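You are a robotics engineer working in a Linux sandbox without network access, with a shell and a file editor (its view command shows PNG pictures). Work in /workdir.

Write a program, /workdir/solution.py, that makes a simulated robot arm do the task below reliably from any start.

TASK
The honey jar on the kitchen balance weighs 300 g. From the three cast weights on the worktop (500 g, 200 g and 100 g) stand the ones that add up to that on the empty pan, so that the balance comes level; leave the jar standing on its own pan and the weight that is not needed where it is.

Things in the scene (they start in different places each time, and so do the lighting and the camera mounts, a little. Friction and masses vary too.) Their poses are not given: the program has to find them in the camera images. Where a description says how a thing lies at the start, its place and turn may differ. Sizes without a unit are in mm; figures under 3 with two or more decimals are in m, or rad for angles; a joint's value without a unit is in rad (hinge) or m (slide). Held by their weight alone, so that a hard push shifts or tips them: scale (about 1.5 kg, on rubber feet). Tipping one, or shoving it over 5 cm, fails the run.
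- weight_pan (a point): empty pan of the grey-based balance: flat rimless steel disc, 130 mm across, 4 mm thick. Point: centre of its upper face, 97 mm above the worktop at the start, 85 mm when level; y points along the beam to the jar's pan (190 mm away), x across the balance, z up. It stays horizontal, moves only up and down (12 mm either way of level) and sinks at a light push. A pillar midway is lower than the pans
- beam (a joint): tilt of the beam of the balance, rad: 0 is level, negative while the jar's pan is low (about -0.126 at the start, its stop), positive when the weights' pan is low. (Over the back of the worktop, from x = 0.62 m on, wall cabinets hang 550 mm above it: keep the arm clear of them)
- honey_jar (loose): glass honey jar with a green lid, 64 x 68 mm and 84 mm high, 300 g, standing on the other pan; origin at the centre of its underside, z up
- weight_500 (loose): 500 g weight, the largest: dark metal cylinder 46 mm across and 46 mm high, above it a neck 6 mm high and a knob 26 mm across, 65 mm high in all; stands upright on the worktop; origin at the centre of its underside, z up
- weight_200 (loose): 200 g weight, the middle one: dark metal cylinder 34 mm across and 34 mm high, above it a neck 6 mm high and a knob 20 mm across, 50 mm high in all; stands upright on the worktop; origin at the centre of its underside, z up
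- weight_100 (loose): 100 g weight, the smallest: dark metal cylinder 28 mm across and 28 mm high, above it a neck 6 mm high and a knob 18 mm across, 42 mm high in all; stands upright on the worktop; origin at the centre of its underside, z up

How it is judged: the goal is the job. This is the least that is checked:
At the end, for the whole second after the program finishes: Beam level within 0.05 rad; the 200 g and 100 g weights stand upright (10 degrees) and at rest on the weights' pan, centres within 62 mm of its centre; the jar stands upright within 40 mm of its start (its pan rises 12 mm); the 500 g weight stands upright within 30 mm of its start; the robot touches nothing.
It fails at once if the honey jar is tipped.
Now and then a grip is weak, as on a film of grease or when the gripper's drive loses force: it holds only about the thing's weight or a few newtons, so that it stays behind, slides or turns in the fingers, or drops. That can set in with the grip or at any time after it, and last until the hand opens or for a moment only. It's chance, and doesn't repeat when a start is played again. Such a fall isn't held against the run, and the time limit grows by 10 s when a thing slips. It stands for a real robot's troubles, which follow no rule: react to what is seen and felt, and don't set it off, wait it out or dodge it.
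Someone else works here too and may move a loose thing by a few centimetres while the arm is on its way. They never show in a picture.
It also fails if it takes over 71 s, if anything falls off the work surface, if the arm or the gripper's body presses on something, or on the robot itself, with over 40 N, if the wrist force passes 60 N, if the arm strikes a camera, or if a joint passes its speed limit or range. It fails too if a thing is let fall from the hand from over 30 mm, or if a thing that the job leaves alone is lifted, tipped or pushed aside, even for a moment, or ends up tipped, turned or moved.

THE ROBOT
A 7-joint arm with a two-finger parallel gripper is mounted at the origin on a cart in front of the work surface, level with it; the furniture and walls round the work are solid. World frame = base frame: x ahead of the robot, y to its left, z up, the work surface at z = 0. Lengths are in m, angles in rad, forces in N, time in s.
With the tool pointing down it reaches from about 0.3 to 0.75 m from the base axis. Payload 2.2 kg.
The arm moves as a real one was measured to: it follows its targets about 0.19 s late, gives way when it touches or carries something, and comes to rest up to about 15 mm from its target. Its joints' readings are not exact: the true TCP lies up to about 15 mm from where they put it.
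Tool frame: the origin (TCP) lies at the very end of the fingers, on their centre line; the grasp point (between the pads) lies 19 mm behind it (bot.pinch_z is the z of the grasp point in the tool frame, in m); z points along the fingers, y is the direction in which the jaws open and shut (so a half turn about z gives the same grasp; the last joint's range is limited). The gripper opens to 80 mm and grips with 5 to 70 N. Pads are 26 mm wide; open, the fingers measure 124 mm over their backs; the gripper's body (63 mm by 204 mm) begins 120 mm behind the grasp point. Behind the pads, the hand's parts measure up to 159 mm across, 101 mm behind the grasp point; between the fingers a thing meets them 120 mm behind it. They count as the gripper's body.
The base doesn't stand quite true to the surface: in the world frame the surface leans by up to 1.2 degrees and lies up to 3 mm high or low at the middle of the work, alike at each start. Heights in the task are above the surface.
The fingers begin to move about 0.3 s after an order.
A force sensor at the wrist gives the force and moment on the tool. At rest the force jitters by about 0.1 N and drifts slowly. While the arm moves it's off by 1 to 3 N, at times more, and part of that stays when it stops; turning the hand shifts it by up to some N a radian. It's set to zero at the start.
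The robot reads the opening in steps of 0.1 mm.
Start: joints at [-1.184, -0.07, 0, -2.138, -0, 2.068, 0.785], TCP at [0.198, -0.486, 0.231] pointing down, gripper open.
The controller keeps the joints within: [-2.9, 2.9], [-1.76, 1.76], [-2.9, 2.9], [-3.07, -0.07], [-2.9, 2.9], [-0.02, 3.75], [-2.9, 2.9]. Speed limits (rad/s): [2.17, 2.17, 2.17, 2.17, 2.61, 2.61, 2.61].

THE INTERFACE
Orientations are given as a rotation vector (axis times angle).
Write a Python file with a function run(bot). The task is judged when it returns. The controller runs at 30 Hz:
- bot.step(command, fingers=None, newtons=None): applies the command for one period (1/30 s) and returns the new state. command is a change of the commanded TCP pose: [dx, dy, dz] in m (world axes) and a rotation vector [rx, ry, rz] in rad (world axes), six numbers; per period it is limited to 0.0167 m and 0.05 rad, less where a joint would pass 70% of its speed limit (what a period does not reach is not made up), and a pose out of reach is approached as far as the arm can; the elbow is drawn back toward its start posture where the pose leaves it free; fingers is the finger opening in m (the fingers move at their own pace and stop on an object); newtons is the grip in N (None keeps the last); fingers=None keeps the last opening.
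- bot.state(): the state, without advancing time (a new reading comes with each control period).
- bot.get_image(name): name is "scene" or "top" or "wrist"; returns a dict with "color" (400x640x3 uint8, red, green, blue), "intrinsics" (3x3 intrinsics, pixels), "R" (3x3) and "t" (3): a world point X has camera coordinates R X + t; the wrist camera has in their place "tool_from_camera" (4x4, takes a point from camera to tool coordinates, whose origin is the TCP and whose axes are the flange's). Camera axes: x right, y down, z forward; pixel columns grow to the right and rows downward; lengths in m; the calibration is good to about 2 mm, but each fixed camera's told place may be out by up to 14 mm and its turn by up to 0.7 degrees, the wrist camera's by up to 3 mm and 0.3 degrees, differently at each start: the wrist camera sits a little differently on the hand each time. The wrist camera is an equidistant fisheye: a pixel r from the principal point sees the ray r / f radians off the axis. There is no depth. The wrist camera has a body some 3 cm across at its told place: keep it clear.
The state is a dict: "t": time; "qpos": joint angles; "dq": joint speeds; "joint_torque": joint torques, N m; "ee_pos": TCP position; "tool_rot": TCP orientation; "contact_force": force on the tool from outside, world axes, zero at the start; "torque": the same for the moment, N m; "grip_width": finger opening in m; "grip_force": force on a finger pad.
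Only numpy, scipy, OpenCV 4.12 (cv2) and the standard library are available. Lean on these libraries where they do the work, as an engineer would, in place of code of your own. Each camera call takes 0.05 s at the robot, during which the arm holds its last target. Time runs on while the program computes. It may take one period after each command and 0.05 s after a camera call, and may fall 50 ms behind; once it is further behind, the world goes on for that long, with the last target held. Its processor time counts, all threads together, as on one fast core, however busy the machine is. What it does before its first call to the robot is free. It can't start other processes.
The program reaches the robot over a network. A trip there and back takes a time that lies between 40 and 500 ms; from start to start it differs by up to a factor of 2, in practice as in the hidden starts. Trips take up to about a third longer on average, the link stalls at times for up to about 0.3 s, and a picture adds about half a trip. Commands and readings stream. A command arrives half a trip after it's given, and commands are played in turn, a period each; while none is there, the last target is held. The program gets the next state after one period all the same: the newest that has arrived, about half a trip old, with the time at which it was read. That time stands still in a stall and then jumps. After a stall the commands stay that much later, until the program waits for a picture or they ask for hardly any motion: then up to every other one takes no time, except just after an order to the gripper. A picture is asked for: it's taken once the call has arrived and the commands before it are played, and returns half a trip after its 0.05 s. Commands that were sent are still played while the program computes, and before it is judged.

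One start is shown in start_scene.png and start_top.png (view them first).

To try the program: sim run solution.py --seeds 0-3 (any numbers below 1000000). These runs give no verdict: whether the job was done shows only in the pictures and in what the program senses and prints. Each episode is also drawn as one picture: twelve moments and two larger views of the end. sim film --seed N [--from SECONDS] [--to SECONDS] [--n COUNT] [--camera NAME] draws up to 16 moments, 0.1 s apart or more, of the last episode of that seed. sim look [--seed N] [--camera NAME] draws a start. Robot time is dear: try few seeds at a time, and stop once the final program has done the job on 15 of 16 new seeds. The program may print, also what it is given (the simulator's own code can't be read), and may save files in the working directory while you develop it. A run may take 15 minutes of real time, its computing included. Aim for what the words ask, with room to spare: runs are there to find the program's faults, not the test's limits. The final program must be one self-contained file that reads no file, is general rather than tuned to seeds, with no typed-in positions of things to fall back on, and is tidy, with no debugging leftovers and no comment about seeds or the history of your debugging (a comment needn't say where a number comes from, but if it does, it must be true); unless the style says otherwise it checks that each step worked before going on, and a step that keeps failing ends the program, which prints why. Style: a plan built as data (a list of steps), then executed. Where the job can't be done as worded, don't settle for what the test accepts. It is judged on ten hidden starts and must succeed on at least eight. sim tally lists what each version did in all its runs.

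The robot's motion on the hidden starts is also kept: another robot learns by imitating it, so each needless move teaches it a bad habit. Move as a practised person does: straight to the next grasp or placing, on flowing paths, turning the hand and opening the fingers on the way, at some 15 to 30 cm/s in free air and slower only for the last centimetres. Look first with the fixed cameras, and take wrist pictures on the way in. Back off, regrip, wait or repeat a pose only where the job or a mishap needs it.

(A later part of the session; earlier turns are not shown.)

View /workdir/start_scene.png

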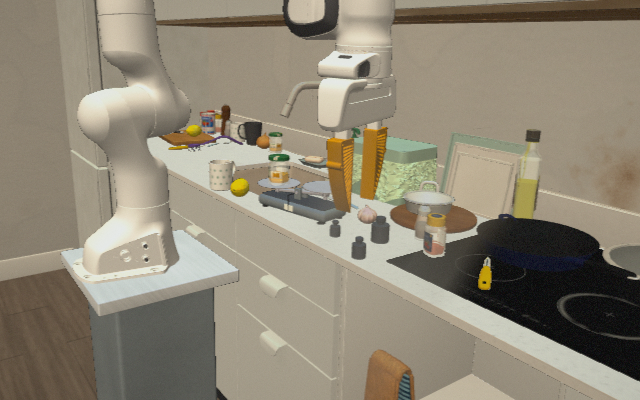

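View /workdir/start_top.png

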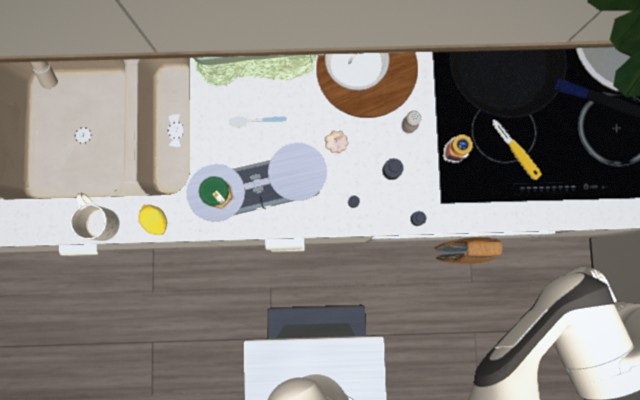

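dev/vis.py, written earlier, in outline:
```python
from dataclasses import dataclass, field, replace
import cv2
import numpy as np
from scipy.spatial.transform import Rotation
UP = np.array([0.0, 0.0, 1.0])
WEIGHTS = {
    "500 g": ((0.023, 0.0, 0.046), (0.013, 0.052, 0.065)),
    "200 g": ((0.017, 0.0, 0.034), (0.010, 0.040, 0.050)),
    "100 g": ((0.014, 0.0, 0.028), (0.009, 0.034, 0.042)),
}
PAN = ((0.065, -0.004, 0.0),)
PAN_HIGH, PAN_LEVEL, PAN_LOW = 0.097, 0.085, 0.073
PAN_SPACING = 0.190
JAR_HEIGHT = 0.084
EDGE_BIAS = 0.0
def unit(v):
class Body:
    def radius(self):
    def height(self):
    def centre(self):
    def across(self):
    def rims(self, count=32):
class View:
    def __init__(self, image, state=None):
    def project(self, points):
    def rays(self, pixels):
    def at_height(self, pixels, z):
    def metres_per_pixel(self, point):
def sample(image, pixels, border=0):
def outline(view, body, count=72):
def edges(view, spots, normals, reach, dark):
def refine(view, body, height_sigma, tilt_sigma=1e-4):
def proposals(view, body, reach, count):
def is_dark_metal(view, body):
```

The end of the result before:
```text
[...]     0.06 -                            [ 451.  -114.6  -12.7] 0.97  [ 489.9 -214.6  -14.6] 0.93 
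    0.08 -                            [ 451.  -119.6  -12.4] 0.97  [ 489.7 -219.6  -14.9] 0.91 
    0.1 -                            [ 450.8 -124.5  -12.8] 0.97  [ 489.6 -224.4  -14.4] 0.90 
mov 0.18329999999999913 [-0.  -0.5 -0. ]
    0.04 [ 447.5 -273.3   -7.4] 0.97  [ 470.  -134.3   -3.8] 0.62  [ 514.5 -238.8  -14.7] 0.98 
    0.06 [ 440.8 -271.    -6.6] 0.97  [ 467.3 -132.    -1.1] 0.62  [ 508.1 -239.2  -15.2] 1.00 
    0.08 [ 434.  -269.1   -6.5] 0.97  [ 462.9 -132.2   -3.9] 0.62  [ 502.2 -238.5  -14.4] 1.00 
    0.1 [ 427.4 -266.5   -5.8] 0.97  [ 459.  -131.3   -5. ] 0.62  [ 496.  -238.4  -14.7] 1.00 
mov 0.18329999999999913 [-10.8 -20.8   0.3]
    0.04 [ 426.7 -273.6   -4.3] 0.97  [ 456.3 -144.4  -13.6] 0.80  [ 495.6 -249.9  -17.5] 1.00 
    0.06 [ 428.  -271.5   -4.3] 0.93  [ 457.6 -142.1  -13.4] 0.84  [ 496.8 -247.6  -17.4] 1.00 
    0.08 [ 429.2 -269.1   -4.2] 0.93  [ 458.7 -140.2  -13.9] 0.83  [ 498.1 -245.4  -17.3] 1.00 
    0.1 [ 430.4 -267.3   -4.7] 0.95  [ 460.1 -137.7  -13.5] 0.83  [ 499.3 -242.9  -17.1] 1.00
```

```bash
cd /workdir; cat > dev/arm.py <<'E'


# ---------------------------------------------------------------- motion

PERIOD = 1 / 30
SPEED, ACCELERATION, BRAKING, TURN_RATE = 0.28, 0.8, 0.45, 1.0
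LANDING_SPEED, LANDING_LENGTH = 0.06, 0.015
BUMP_FORCE = 9.0
DOWN = Rotation.from_rotvec([np.pi, 0, 0])


class Mishap(Exception):
    """A step did not work; the text says why."""


def pose_of(position, yaw):
    """A pose is a position and a rotation vector counted from the hand pointing down, camera ahead."""
    return np.r_[position, 0.0, 0.0, yaw]


def attitude(pose):
    return Rotation.from_rotvec(pose[3:]) * DOWN


def arc(start, goal, height, rise, sink):
    """Points from start to goal: straight up by `rise`, over at `height`, straight down by `sink`."""
    t = np.linspace(0, 1, 40)[:, None]
    leave, enter = start + rise * UP, goal + sink * UP
    first, second = np.r_[start[:2], max(height, leave[2])], np.r_[goal[:2], max(height, enter[2])]
    middle = (first + second) / 2
    curves = [(1 - t) ** 2 * a + 2 * t * (1 - t) * b + t ** 2 * c
              for a, b, c in ((leave, first, middle), (middle, second, enter))]
    return np.vstack([start, *curves, goal])


class Path:
    """A polyline with the hand's turn spread over it and a speed for each place on it."""

    def __init__(self, points, start, goal, rise, sink):
        along = np.r_[0, np.cumsum(np.linalg.norm(np.diff(points, axis=0), axis=1))]
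        self.length = max(along[-1], 1e-3)
        self.stations, step = np.linspace(0, self.length, 200, retstep=True)
        points = np.column_stack([np.interp(self.stations, along, column) for column in points.T])
        u = np.clip((self.stations - rise) / max(self.length - rise - sink, 1e-3), 0, 1)
        turns = start[3:] + (u * u * (3 - 2 * u))[:, None] * (goal[3:] - start[3:])
        self.poses = np.c_[points, turns]
        slope = np.gradient(self.poses, step, axis=0)
        bend = np.linalg.norm(np.gradient(slope[:, :3], step, axis=0), axis=1)
        left = self.length - self.stations
        limit = np.min([np.where(left < LANDING_LENGTH, LANDING_SPEED, SPEED),
                        np.sqrt(2 * BRAKING * left) + 0.01,
                        np.sqrt(ACCELERATION / (uniform_filter1d(bend, 9) + 1e-6)),
                        TURN_RATE / (np.linalg.norm(slope[:, 3:], axis=1) + 1e-6)], axis=0)
        run_out = 2 * BRAKING * self.stations
        self.speeds = np.sqrt(np.minimum.accumulate((limit ** 2 + run_out)[::-1])[::-1] - run_out)

    def pose(self, station):
        return np.array([np.interp(station, self.stations, column) for column in self.poses.T])

    def speed(self, station):
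        return np.interp(station, self.stations, self.speeds)


class Arm:
    """Streams a path to the robot, bends it to a corrected goal, and trims out friction and sag."""

    def __init__(self, bot):
        self.bot = bot
        self.state = bot.state()
        self.target = self.pose
        self.sent = self.target.copy()
        self.trim = np.zeros(6)
        self.trail = deque([self.target] * 12, maxlen=12)
        self.opening = self.force = None
        self.watch = None
        self.quickest_call = np.inf
        self.aim(self.target)

    @property
    def pose(self):
        return np.r_[self.state["ee_pos"], (Rotation.from_rotvec(self.state["tool_rot"]) * DOWN.inv()).as_rotvec()]

    @property
    def left(self):
        return self.path.length - self.station

    def aim(self, goal, height=None, rise=0.0, sink=0.0):
        """Start a new path: an arc over `height`, or a straight line without one."""
        start = self.target
        points = np.array([start[:3], goal[:3]]) if height is None else arc(start[:3], goal[:3], height, rise, sink)
        self.path = Path(points, start, goal, rise, sink)
        self.station = self.speed = 0.0
        self.shift = np.zeros((3, 6))  # wanted, half smoothed, smoothed

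    def retarget(self, goal):
        self.shift[0] = goal - self.path.poses[-1]

    def advance(self, until=0.0, pace=1.0):
        """One period along the path, no further than `until` short of its end."""
        self.shift[1] += np.clip(0.35 * (self.shift[0] - self.shift[1]), -SHIFT_STEP, SHIFT_STEP)
        self.shift[2] += 0.5 * (self.shift[1] - self.shift[2])
        pending = np.linalg.norm((self.shift[0] - self.shift[2]) * POSE_SCALE)
        patience = np.clip(1.3 - 6 * pending / max(self.left, 0.01), 0.0, 1.0)
        self.speed = min(self.speed + ACCELERATION * PERIOD, self.path.speed(self.station) * patience)
        self.station += np.clip(self.left - until, 0, pace * self.speed * PERIOD)
        self.target = self.path.pose(self.station) + self.shift[2]
        self.send()

    def follow(self, until=0.0):
        while self.left > until + 1e-6:
            self.advance(until)

    def send(self):
        wanted = self.target + self.trim
        move = wanted[:3] - self.sent[:3]
        turn = (attitude(wanted) * attitude(self.sent).inv()).as_rotvec()
        share = 1 / max(1, np.linalg.norm(move) / 0.0165, np.linalg.norm(turn) / 0.049)
        self.sent += share * (wanted - self.sent)
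        self.state = self.bot.step(share * np.r_[move, turn], self.opening, self.force)
        self.trail.append(self.target)
        self.adjust_trim()
        if self.watch:
            self.watch()

    def adjust_trim(self):
        """Integrate the miss from the stretch of path that the lagging arm should be on by now."""
        stretch = np.array(self.trail)[:8]
        misses = np.linspace(stretch[:-1], stretch[1:], 8).reshape(-1, 6) - self.pose
        miss = misses[np.linalg.norm(misses * POSE_SCALE, axis=1).argmin()]
        self.trim = np.clip(self.trim + 2.0 * PERIOD * np.clip(miss, -TRIM_LIMIT / 3, TRIM_LIMIT / 3),
                            -TRIM_LIMIT, TRIM_LIMIT)

    def wait(self, done, seconds):
        """Finish the path and hold its end until `done()`; False if that takes too long."""
        for _ in range(round(seconds / PERIOD)):
            if done():
                return True
            self.advance()
        return done()

    def arrived(self, tolerance=0.003):
        goal = self.path.poses[-1] + self.shift[0]
        return self.left < 1e-6 and np.linalg.norm(self.state["ee_pos"] - goal[:3]) < tolerance

    def look(self):
        """A wrist picture, placed where the hand was when it was taken."""
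        for _ in range(3):
            before = self.state = self.bot.state()
            image = self.bot.get_image("wrist")
            after = self.state = self.bot.state()
            took = max(after["t"] - before["t"], 0.05)
            self.trail.extend([self.target] * round(took / PERIOD))
            self.quickest_call = min(self.quickest_call, took)
            stalled = took > 1.5 * self.quickest_call
            if not stalled or np.linalg.norm(after["ee_pos"] - before["ee_pos"]) < 0.005:
                break
        share = 0.62 * (took - 0.05) / took
        turn = Slerp([0, 1], Rotation.from_rotvec([before["tool_rot"], after["tool_rot"]]))(share)
        position = before["ee_pos"] + share * (after["ee_pos"] - before["ee_pos"])
        return View(image, {"ee_pos": position, "tool_rot": turn.as_rotvec()})

POSE_SCALE = np.array([1, 1, 1, 0.15, 0.15, 0.15])
SHIFT_STEP = np.array([0.005] * 3 + [0.025] * 3)
TRIM_LIMIT = np.array([0.02] * 3 + [0.06] * 3)
E
cat > dev/ex2_body.py <<'E'
import pickle
def run(bot):
    global EDGE_BIAS
    EDGE_BIAS=.35
    np.set_printoptions(precision=1,suppress=True,linewidth=200)
    top=View(bot.get_image('top'))
    W={n:locate(top,Body(s,np.array([.5,0,0.])),.6,.001,5) for n,s in WEIGHTS.items()}
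    arm=Arm(bot);rec=[];log=[]
    arm.watch=lambda:log.append((arm.target.copy(),arm.trim.copy(),arm.state))
    def still(tag,n):
        arm.follow();arm.wait(lambda:False,.5)
        im=bot.get_image('wrist');st=bot.state();rec.append((tag,n,im,st,W[n].pos.copy()))
        return View(im,st)
    for n in ('200 g','100 g'):
        o=[b.pos for k,b in W.items() if k!=n];d=min(o,key=lambda q:np.linalg.norm(q-W[n].pos))-W[n].pos
        yaw=np.arctan(d[1]/d[0])
        arm.opening=W[n].radius*2+.026
        arm.aim(pose_of(W[n].pos*[1,1,0]+.12*UP,yaw),.15,.06 if n=='100 g' else 0,0)
        v=still('hi',n);b=locate(v,W[n],.07,.03);W[n]=b;print(n,b.pos*1e3)
        for z in (.085,.05):
            arm.aim(pose_of(W[n].pos*[1,1,0]+z*UP,yaw))
            v=still('z',n);b=locate(v,W[n],.05,.03)
            if b: W[n]=b;print(z,b.pos*1e3)
        arm.aim(pose_of(W[n].pos+.016*UP,yaw));v=still('low',n)
        f0=arm.state['contact_force'][2];tr=arm.trim.copy();L=[]
        for i in range(100):
            arm.target=arm.target-[0,0,.0004,0,0,0];arm.trim=tr.copy();arm.send()
            L.append((arm.target[2]*1e3,arm.state['ee_pos'][2]*1e3,arm.state['contact_force'][2]-f0))
            if L[-1][2]>7:break
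        z=arm.state['ee_pos'][2];print('touch',z*1e3,np.array(L[-16::2]).T)
        rec.append(('touch',n,None,arm.state,None))
        arm.aim(pose_of(np.r_[W[n].pos[:2],z+.007],yaw));v=still('grasp',n)
        arm.opening=0.;arm.force=20.;L=[]
        for i in range(30):arm.advance();L.append((arm.state['grip_width']*1e3,arm.state['grip_force']))
        print(np.array(L).T)
        still('held',n);print(arm.state['contact_force'])
        g=arm.target.copy();arm.aim(g+[0,0,.02,0,0,0]);still('lifted',n);print(arm.state['contact_force'])
        arm.aim(g);arm.follow();arm.wait(lambda:False,.5);arm.opening=W[n].radius*2+.026;arm.wait(lambda:False,.8)
    pickle.dump((rec,log),open('/workdir/data/touch_%d.pkl'%int(W['500 g'].pos[0]*1e4),'wb'))
E
(echo "from collections import deque
from scipy.ndimage import uniform_filter1d
from scipy.spatial.transform import Slerp"; cat dev/vis.py dev/arm.py dev/ex2_body.py) > dev/ex2.py; sim run dev/ex2.py --seeds 2-4
```

```text
seed 2: ran (29.1 s)
  peaks (forces smoothed over 0.04 s; joint_speed as a share of its limit): {'wrist_N': 9.22, 'joint_speed': 0.42}; upsets: ['weight_200 was moved 19 mm at 1.8 s']
  printed:
    200 g [ 459.3 -119.6   -2.4]
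    0.085 [ 458.7 -118.4   -3.1]
    0.05 [ 457.9 -117.    -3.4]
    touch 3.753825963614319 [[-3.  -3.8 -4.6 -5.4 -6.2 -7.  -7.8 -8.6]
     [ 4.   3.9  3.9  3.9  3.9  3.8  3.8  3.7]
     [ 4.   4.   4.1  4.4  5.2  5.6  6.3  6.7]]
    [[60.  60.  60.  60.  60.  60.  60.  60.  60.  60.  60.  59.7 57.9 55.3 52.3 49.2 45.9 42.6 39.3 36.  32.7 31.6 31.6 31.6 31.6 31.6 31.6 31.6 31.6 31.6]
     [ 0.   0.   0.   0.   0.   0.   0.   0.   0.   0.   0.   0.   0.   0.   0.   0.   0.   0.   0.   0.   5.8 20.  20.  20.  20.  20.  20.  20.  20.  20. ]]
    [ 0.1 -0.2 -2. ]
    [ 0.3 -0.2 -2.3]
    100 g [ 492.5 -225.6  -11. ]
    0.085 [ 491.3 -221.3   -9.7]
    0.05 [ 491.8 -220.4   -7.5]
    touch 5.514427222472942 [[-2.3 -3.1 -3.9 -4.7 -5.5 -6.3 -7.1 -7.9]
     [ 5.9  5.9  5.8  5.8  5.7  5.6  5.6  5.5]
     [ 4.1  3.9  4.1  4.7  5.2  5.8  6.3  6.9]]
    [[54.  54.  54.  54.  54.  54.  54.  54.  54.  54.  54.  53.7 51.9 49.3 46.3 43.2 39.9 36.6 33.3 30.1 26.7 25.4 25.4 25.4 25.4 25.4 25.4 25.4 25.4 25.4]
     [ 0.   0.   0.   0.   0.   0.   0.   0.   0.   0.   0.   0.   0.   0.   0.   0.   0.   0.5  0.   0.1  4.3 20.  20.  20.  20.  20.  20.  20.  20.  20. ]]
    [-0.2 -0.1 -1. ]
    [-0.   0.  -0.8]
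seed 3: ran (29.77 s)
  peaks (forces smoothed over 0.04 s; joint_speed as a share of its limit): {'wrist_N': 9.58, 'joint_speed': 0.34}; upsets: ['weight_200 was moved 25 mm at 1.8 s']
  printed:
    200 g [ 444.  -108.5   -5.8]
    0.085 [ 445.2 -109.8   -8.1]
    0.05 [ 445.7 -108.5   -6.5]
    touch 3.6225101588019704 [[-3.3 -4.1 -4.9 -5.7 -6.5 -7.3 -8.1 -8.9]
     [ 4.   4.   3.9  3.8  3.8  3.7  3.7  3.7]
     [ 2.9  3.   3.7  4.4  4.9  5.8  6.3  6.8]]
    [[60.  60.  60.  60.  60.  60.  60.  60.  60.  60.  59.9 58.4 55.9 53.1 49.9 46.8 43.5 40.1 36.8 33.6 31.6 31.6 31.6 31.6 31.6 31.6 31.6 31.6 31.6 31.6]
     [ 0.3  0.2  0.1  0.   0.   0.   0.   0.   0.   0.   0.   0.   0.   0.   0.   0.   0.   0.   0.1  0.9 20.  20.  20.  20.  20.  20.  20.  20.  20.  20. ]]
    [-0.2 -0.2 -2.4]
    [ 0.1 -0.1 -2.5]
    100 g [ 543.5 -255.9   -6.9]
    0.085 [ 543.9 -254.    -6.2]
    0.05 [ 544.3 -252.9   -4.5]
    touch 6.176749602633782 [[-3.3 -4.1 -4.9 -5.7 -6.5 -7.3 -8.1 -8.9]
     [ 6.6  6.5  6.4  6.4  6.4  6.3  6.2  6.2]
     [ 3.7  3.9  4.6  5.   5.4  6.   6.5  6.8]]
    [[54.  54.  54.  54.  54.  54.  54.  54.  54.  54.  53.9 52.3 49.9 47.1 44.  40.8 37.5 34.1 30.8 27.5 25.5 25.5 25.5 25.5 25.5 25.5 25.5 25.5 25.5 25.5]
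     [ 0.   0.   0.   0.   0.   0.   0.   0.   0.   0.   0.   0.   0.   0.   0.   0.   0.   0.   0.   1.  20.  20.  20.  20.  20.  20.  20.  20.  20.  20. ]]
    [-0.2 -0.1 -1.4]
    [ 0.  -0.2 -1.2]
seed 4: ran (28.38 s)
  peaks (forces smoothed over 0.04 s; joint_speed as a share of its limit): {'wrist_N': 9.19, 'joint_speed': 0.28}
  printed:
    200 g [ 525.9 -223.1   -3.9]
    0.085 [ 524.8 -222.4   -4.6]
    0.05 [ 524.4 -221.1   -4.1]
    touch 5.129275284722349 [[ -4.9  -5.7  -6.5  -7.3  -8.1  -8.9  -9.7 -10.5]
     [  5.5   5.4   5.4   5.3   5.3   5.2   5.2   5.1]
     [  3.5   3.8   4.4   4.9   5.5   5.9   6.4   6.9]]
    [[60.  60.  60.  60.  60.  60.  60.  60.  60.  60.  60.  59.7 57.9 55.3 52.3 49.2 45.9 42.6 39.3 36.  32.7 31.6 31.6 31.6 31.6 31.6 31.6 31.6 31.6 31.6]
     [ 0.   0.   0.   0.   0.   0.   0.   0.   0.   0.   0.   0.   0.   0.   0.   0.   0.   0.   0.   0.   5.8 20.  20.  20.  20.  20.  20.  20.  20.  20. ]]
    [ 0.3 -0.  -1.3]
    [ 0.5  0.  -1.9]
    100 g [ 474.1 -169.3   -3.4]
    0.085 [ 472.9 -169.9   -5.7]
    0.05 [ 471.7 -167.7   -5.2]
    touch 4.475170543382121 [[-3.2 -4.  -4.8 -5.6 -6.4 -7.2 -8.  -8.8]
     [ 4.9  4.9  4.8  4.7  4.7  4.6  4.6  4.5]
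     [ 3.4  3.4  4.   4.8  5.3  5.8  6.3  6.8]]
    [[54.  54.  54.  54.  54.  54.  54.  54.  54.  54.  54.  53.7 51.9 49.3 46.3 43.2 39.9 36.6 33.3 30.1 26.7 25.4 25.4 25.4 25.4 25.4 24.7 24.7 24.7 24.7]
     [ 0.   0.   0.   0.   0.   0.   0.   0.   0.   0.   0.   0.   0.   0.   0.   0.   0.   0.   0.   0.   4.2 20.  20.  20.  20.  20.  20.  20.  20.  20. ]]
    [ 0.2 -0.1 -0.8]
    [ 0.4  0.1 -1. ]
seed 2 drawn, picture: /workdir/pics/film_13_2.png
seed 3 drawn, picture: /workdir/pics/film_13_3.png
seed 4 drawn, picture: /workdir/pics/film_13_4.png
3 run
```

```bash
cd /workdir; cat > dev/t4.py <<'E'
import pickle,time,sys,glob
sys.path.insert(0,'dev')
import vis
from vis import *
np.set_printoptions(precision=1,suppress=True,linewidth=200)
T=[]
for f in sorted(glob.glob('data/touch*')):
    rec,log=pickle.load(open(f,'rb'));print(f)
    tz={r[1]:r[3]['ee_pos'][2] for r in rec if r[0]=='touch'}
    row=[]
    for tag,n,im,st,pos in rec:
        if im is None:continue
        v=View(im,st);out=[]
        for bias in (0,.35,.7):
            vis.EDGE_BIAS=bias
            b=locate(v,Body(WEIGHTS[n],pos+(.013*UP if tag=='lifted' else 0)),.06,.03)
            out.append('%-30s'%('-' if b is None else '%s %.2f'%((b.pos-[0,0,tz[n]])*1e3,b.support)))
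        print('%-7s'%tag,n,'%-22s'%((st['ee_pos']-[0,0,tz[n]])*1e3),*out)
        if tag in('grasp','held'):
            c=np.array([285,165]);I=cv2.resize((im['color'][c[1]:c[1]+110,c[0]:c[0]+110,::-1]*1.3).clip(0,255).astype(np.uint8),None,fx=4,fy=4,interpolation=cv2.INTER_CUBIC)
            R=Rotation.from_rotvec(st['tool_rot']);g=st['grip_width']/2
            for u in v.project(st['ee_pos']+R.apply([[x,y,0] for x in(-.013,.013) for y in(-g,g)])):cv2.circle(I,tuple(((u-c+.5)*4).astype(int)),2,(0,255,0),-1)
            if b:
                for u in v.project(b.rims()[0]): cv2.circle(I,tuple(((u-c+.5)*4).astype(int)),1,(0,0,255),-1)
            row.append(I)
    T.append(np.hstack(row))
cv2.imwrite('dev/z.png',np.vstack(T))
E
OPENBLAS_NUM_THREADS=1 python3 dev/t4.py
```

View /workdir/dev/z.png

```text
data/touch_4204.pkl
hi      200 g [ 512.6 -207.6  113.3] [ 525.1 -222.5  -14. ] 0.94    [ 525.9 -223.1   -9. ] 0.96    [ 526.7 -223.6   -4. ] 0.96   
z       200 g [ 527.9 -223.5   79.3] [ 523.8 -221.7  -13.5] 0.96    [ 524.8 -222.4   -9.7] 0.96    [ 525.8 -223.1   -5.6] 0.97   
z       200 g [ 527.  -224.4   44.4] [ 523.6 -220.5  -11.9] 0.93    [ 524.4 -221.1   -9.3] 0.94    [ 525.2 -221.7   -6.4] 0.93   
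low     200 g [ 521.4 -220.5    7.1] [ 524.4 -219.2   -9.6] 0.94    [ 525.1 -219.8   -7.4] 0.95    [ 525.7 -220.2   -5.7] 0.91   
grasp   200 g [ 527.1 -222.     3.2] [ 524.3 -219.3   -9.3] 0.95    [ 525.  -219.8   -7.4] 0.94    [ 525.5 -220.3   -5.7] 0.92   
held    200 g [ 524.5 -221.2    4. ] -                              -                              -                             
lifted  200 g [ 526.1 -221.9   28.7] -                              -                              [ 522.8 -219.5   17.5] 0.60   
hi      100 g [ 455.  -153.2  112.3] [ 473.2 -168.6  -14.4] 1.00    [ 474.1 -169.3   -8. ] 1.00    [ 475.  -169.9   -1.8] 1.00   
z       100 g [ 474.7 -166.1   83.9] [ 471.7 -169.   -15.4] 1.00    [ 472.9 -169.9  -10.2] 0.97    [ 474.  -170.7   -5.1] 1.00   
z       100 g [ 475.5 -170.2   45.8] [ 470.7 -167.   -13.2] 1.00    [ 471.7 -167.7   -9.6] 0.91    [ 472.6 -168.4   -6.6] 0.94   
low     100 g [ 470.3 -168.2    6.8] [ 470.8 -165.5  -11.3] 0.92    [ 471.5 -166.1   -9. ] 0.88    [ 472.3 -166.7   -6.7] 0.83   
grasp   100 g [ 472.6 -167.8    1. ] [ 471.3 -165.   -10.8] 0.92    [ 472.2 -165.7   -8.4] 0.92    [ 472.8 -166.2   -6.4] 0.88   
held    100 g [ 472.2 -167.8    7.6] [ 466.7 -163.8   -9.9] 0.65    [ 467.5 -164.3   -7.8] 0.65    [ 468.4 -165.    -5.3] 0.63   
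lifted  100 g [ 472.7 -168.2   29.6] [ 467.4 -164.2   12.3] 0.65    [ 468.1 -164.9   14.6] 0.63    [ 469.  -165.5   17.1] 0.65   
data/touch_4356.pkl
hi      200 g [ 453.  -103.9  115.8] [ 458.6 -118.8  -11.3] 0.99    [ 459.3 -119.6   -6.1] 0.97    [ 459.9 -120.4   -1.3] 0.97   
z       200 g [ 460.5 -117.9   80.4] [ 458.  -117.4  -11. ] 0.97    [ 458.7 -118.4   -6.9] 0.96    [ 459.4 -119.3   -3.1] 0.97   
z       200 g [ 460.8 -119.    46. ] [ 457.3 -116.2   -9.9] 0.96    [ 457.9 -117.    -7.2] 0.94    [ 458.4 -117.8   -4.5] 0.93   
low     200 g [ 455.  -116.5    9.1] [ 458.2 -115.2   -7.3] 0.97    [ 458.6 -115.9   -5.3] 0.94    [ 459.  -116.6   -3.3] 0.92   
grasp   200 g [ 460.6 -119.5    2.7] [ 458.  -114.5   -7.3] 0.88    [ 458.4 -115.2   -5.3] 0.84    [ 458.8 -115.8   -3.7] 0.75   
held    200 g [ 458.1 -117.2    5.8] [ 454.7 -113.6   -5.8] 0.81    [ 455.2 -114.3   -4.2] 0.81    [ 455.6 -114.9   -2.4] 0.78   
lifted  200 g [ 459.4 -117.5   28.9] [ 456.1 -114.1   17.7] 0.81    [ 456.6 -114.7   19.4] 0.81    [ 457.  -115.2   20.9] 0.81   
hi      100 g [ 504.4 -205.5  115.9] [ 490.8 -226.9  -23.1] 0.84    [ 492.5 -225.6  -16.5] 0.86    [ 494.  -224.4  -10.4] 0.83   
z       100 g [ 494.6 -225.    80. ] [ 489.9 -222.1  -20.5] 0.88    [ 491.3 -221.2  -15. ] 0.85    [ 492.5 -220.7  -10.4] 0.83   
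z       100 g [ 489.3 -221.    44.8] [ 490.8 -221.1  -16.7] 0.77    [ 491.8 -220.4  -13. ] 0.78    [ 492.7 -219.8   -9.7] 0.72   
low     100 g [ 491.  -220.4    3.1] [ 491.4 -219.7  -12.8] 0.69    [ 492.2 -219.2  -10.3] 0.65    [ 493.  -218.7   -8. ] 0.65   
grasp   100 g [ 494.  -220.6    1.2] [ 491.  -219.7  -13. ] 0.65    [ 491.8 -219.2  -10.8] 0.68    [ 492.6 -218.7   -8.7] 0.69   
held    100 g [ 493.2 -219.8    7.8] [ 489.6 -223.2  -10.7] 0.81    [ 490.3 -222.7   -8.5] 0.81    [ 491.2 -222.2   -6. ] 0.81   
lifted  100 g [ 492.2 -219.6   29. ] [ 488.5 -223.2   10.2] 0.81    [ 489.3 -222.6   12.4] 0.81    [ 490.1 -222.1   14.5] 0.78   
data/touch_4505.pkl
hi      200 g [ 454.1 -131.1  117.3] [ 444.1 -109.5  -15.1] 0.96    [ 444.  -108.5   -9.5] 0.99    [ 444.1 -107.7   -4.3] 0.97   
z       200 g [ 445.7 -110.7   81.7] [ 445.3 -110.9  -15.8] 0.81    [ 445.2 -109.8  -11.7] 0.81    [ 445.1 -108.7   -7.9] 0.78   
z       200 g [ 442.3 -108.9   46.7] [ 445.8 -109.4  -13. ] 0.78    [ 445.6 -108.5  -10.1] 0.79    [ 445.5 -107.5   -7. ] 0.77   
low     200 g [ 446.3 -108.7    7. ] [ 445.6 -107.7   -8.8] 0.62    -                              -                             
grasp   200 g [ 447.3 -109.2    0.7] -                              -                              -                             
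held    200 g [ 446.8 -109.7    7.4] [ 447.7 -107.7   -8.3] 0.83    [ 447.7 -107.    -6.5] 0.80    [ 447.5 -106.2   -4.5] 0.80   
lifted  200 g [ 444.7 -108.2   28.3] [ 445.6 -106.    13.1] 0.86    [ 445.4 -105.3   14.9] 0.86    [ 445.4 -104.7   16.5] 0.78   
hi      100 g [ 545.7 -254.5  114.3] [ 541.9 -256.   -19.3] 0.86    [ 543.5 -255.9  -13.1] 0.90    [ 545.2 -255.6   -6.9] 0.89   
z       100 g [ 546.  -256.9   80.1] [ 542.4 -254.1  -17.6] 0.89    [ 543.9 -254.   -12.3] 0.90    [ 545.3 -253.8   -7.7] 0.89   
z       100 g [ 542.  -252.7   44.7] [ 543.3 -253.   -13.8] 0.87    [ 544.3 -252.9  -10.7] 0.85    [ 545.5 -252.7   -6.9] 0.82   
low     100 g [ 544.4 -252.5    6.3] [ 544.  -252.1   -9.9] 0.83    [ 545.  -251.9   -7.6] 0.80    [ 545.8 -251.8   -5.6] 0.75   
grasp   100 g [ 547.  -252.6    1.5] [ 543.2 -252.   -10.6] 0.73    [ 544.1 -252.    -8.4] 0.78    [ 545.  -251.8   -6.3] 0.72   
held    100 g [ 545.8 -253.6    7.6] [ 539.7 -254.7   -8.5] 0.81    [ 540.9 -254.6   -5.9] 0.83    [ 541.7 -254.4   -3.9] 0.83   
lifted  100 g [ 544.3 -252.9   28.7] [ 538.2 -254.1   12.5] 0.81    [ 539.3 -253.9   15. ] 0.83    [ 540.2 -253.8   17.1] 0.83
```

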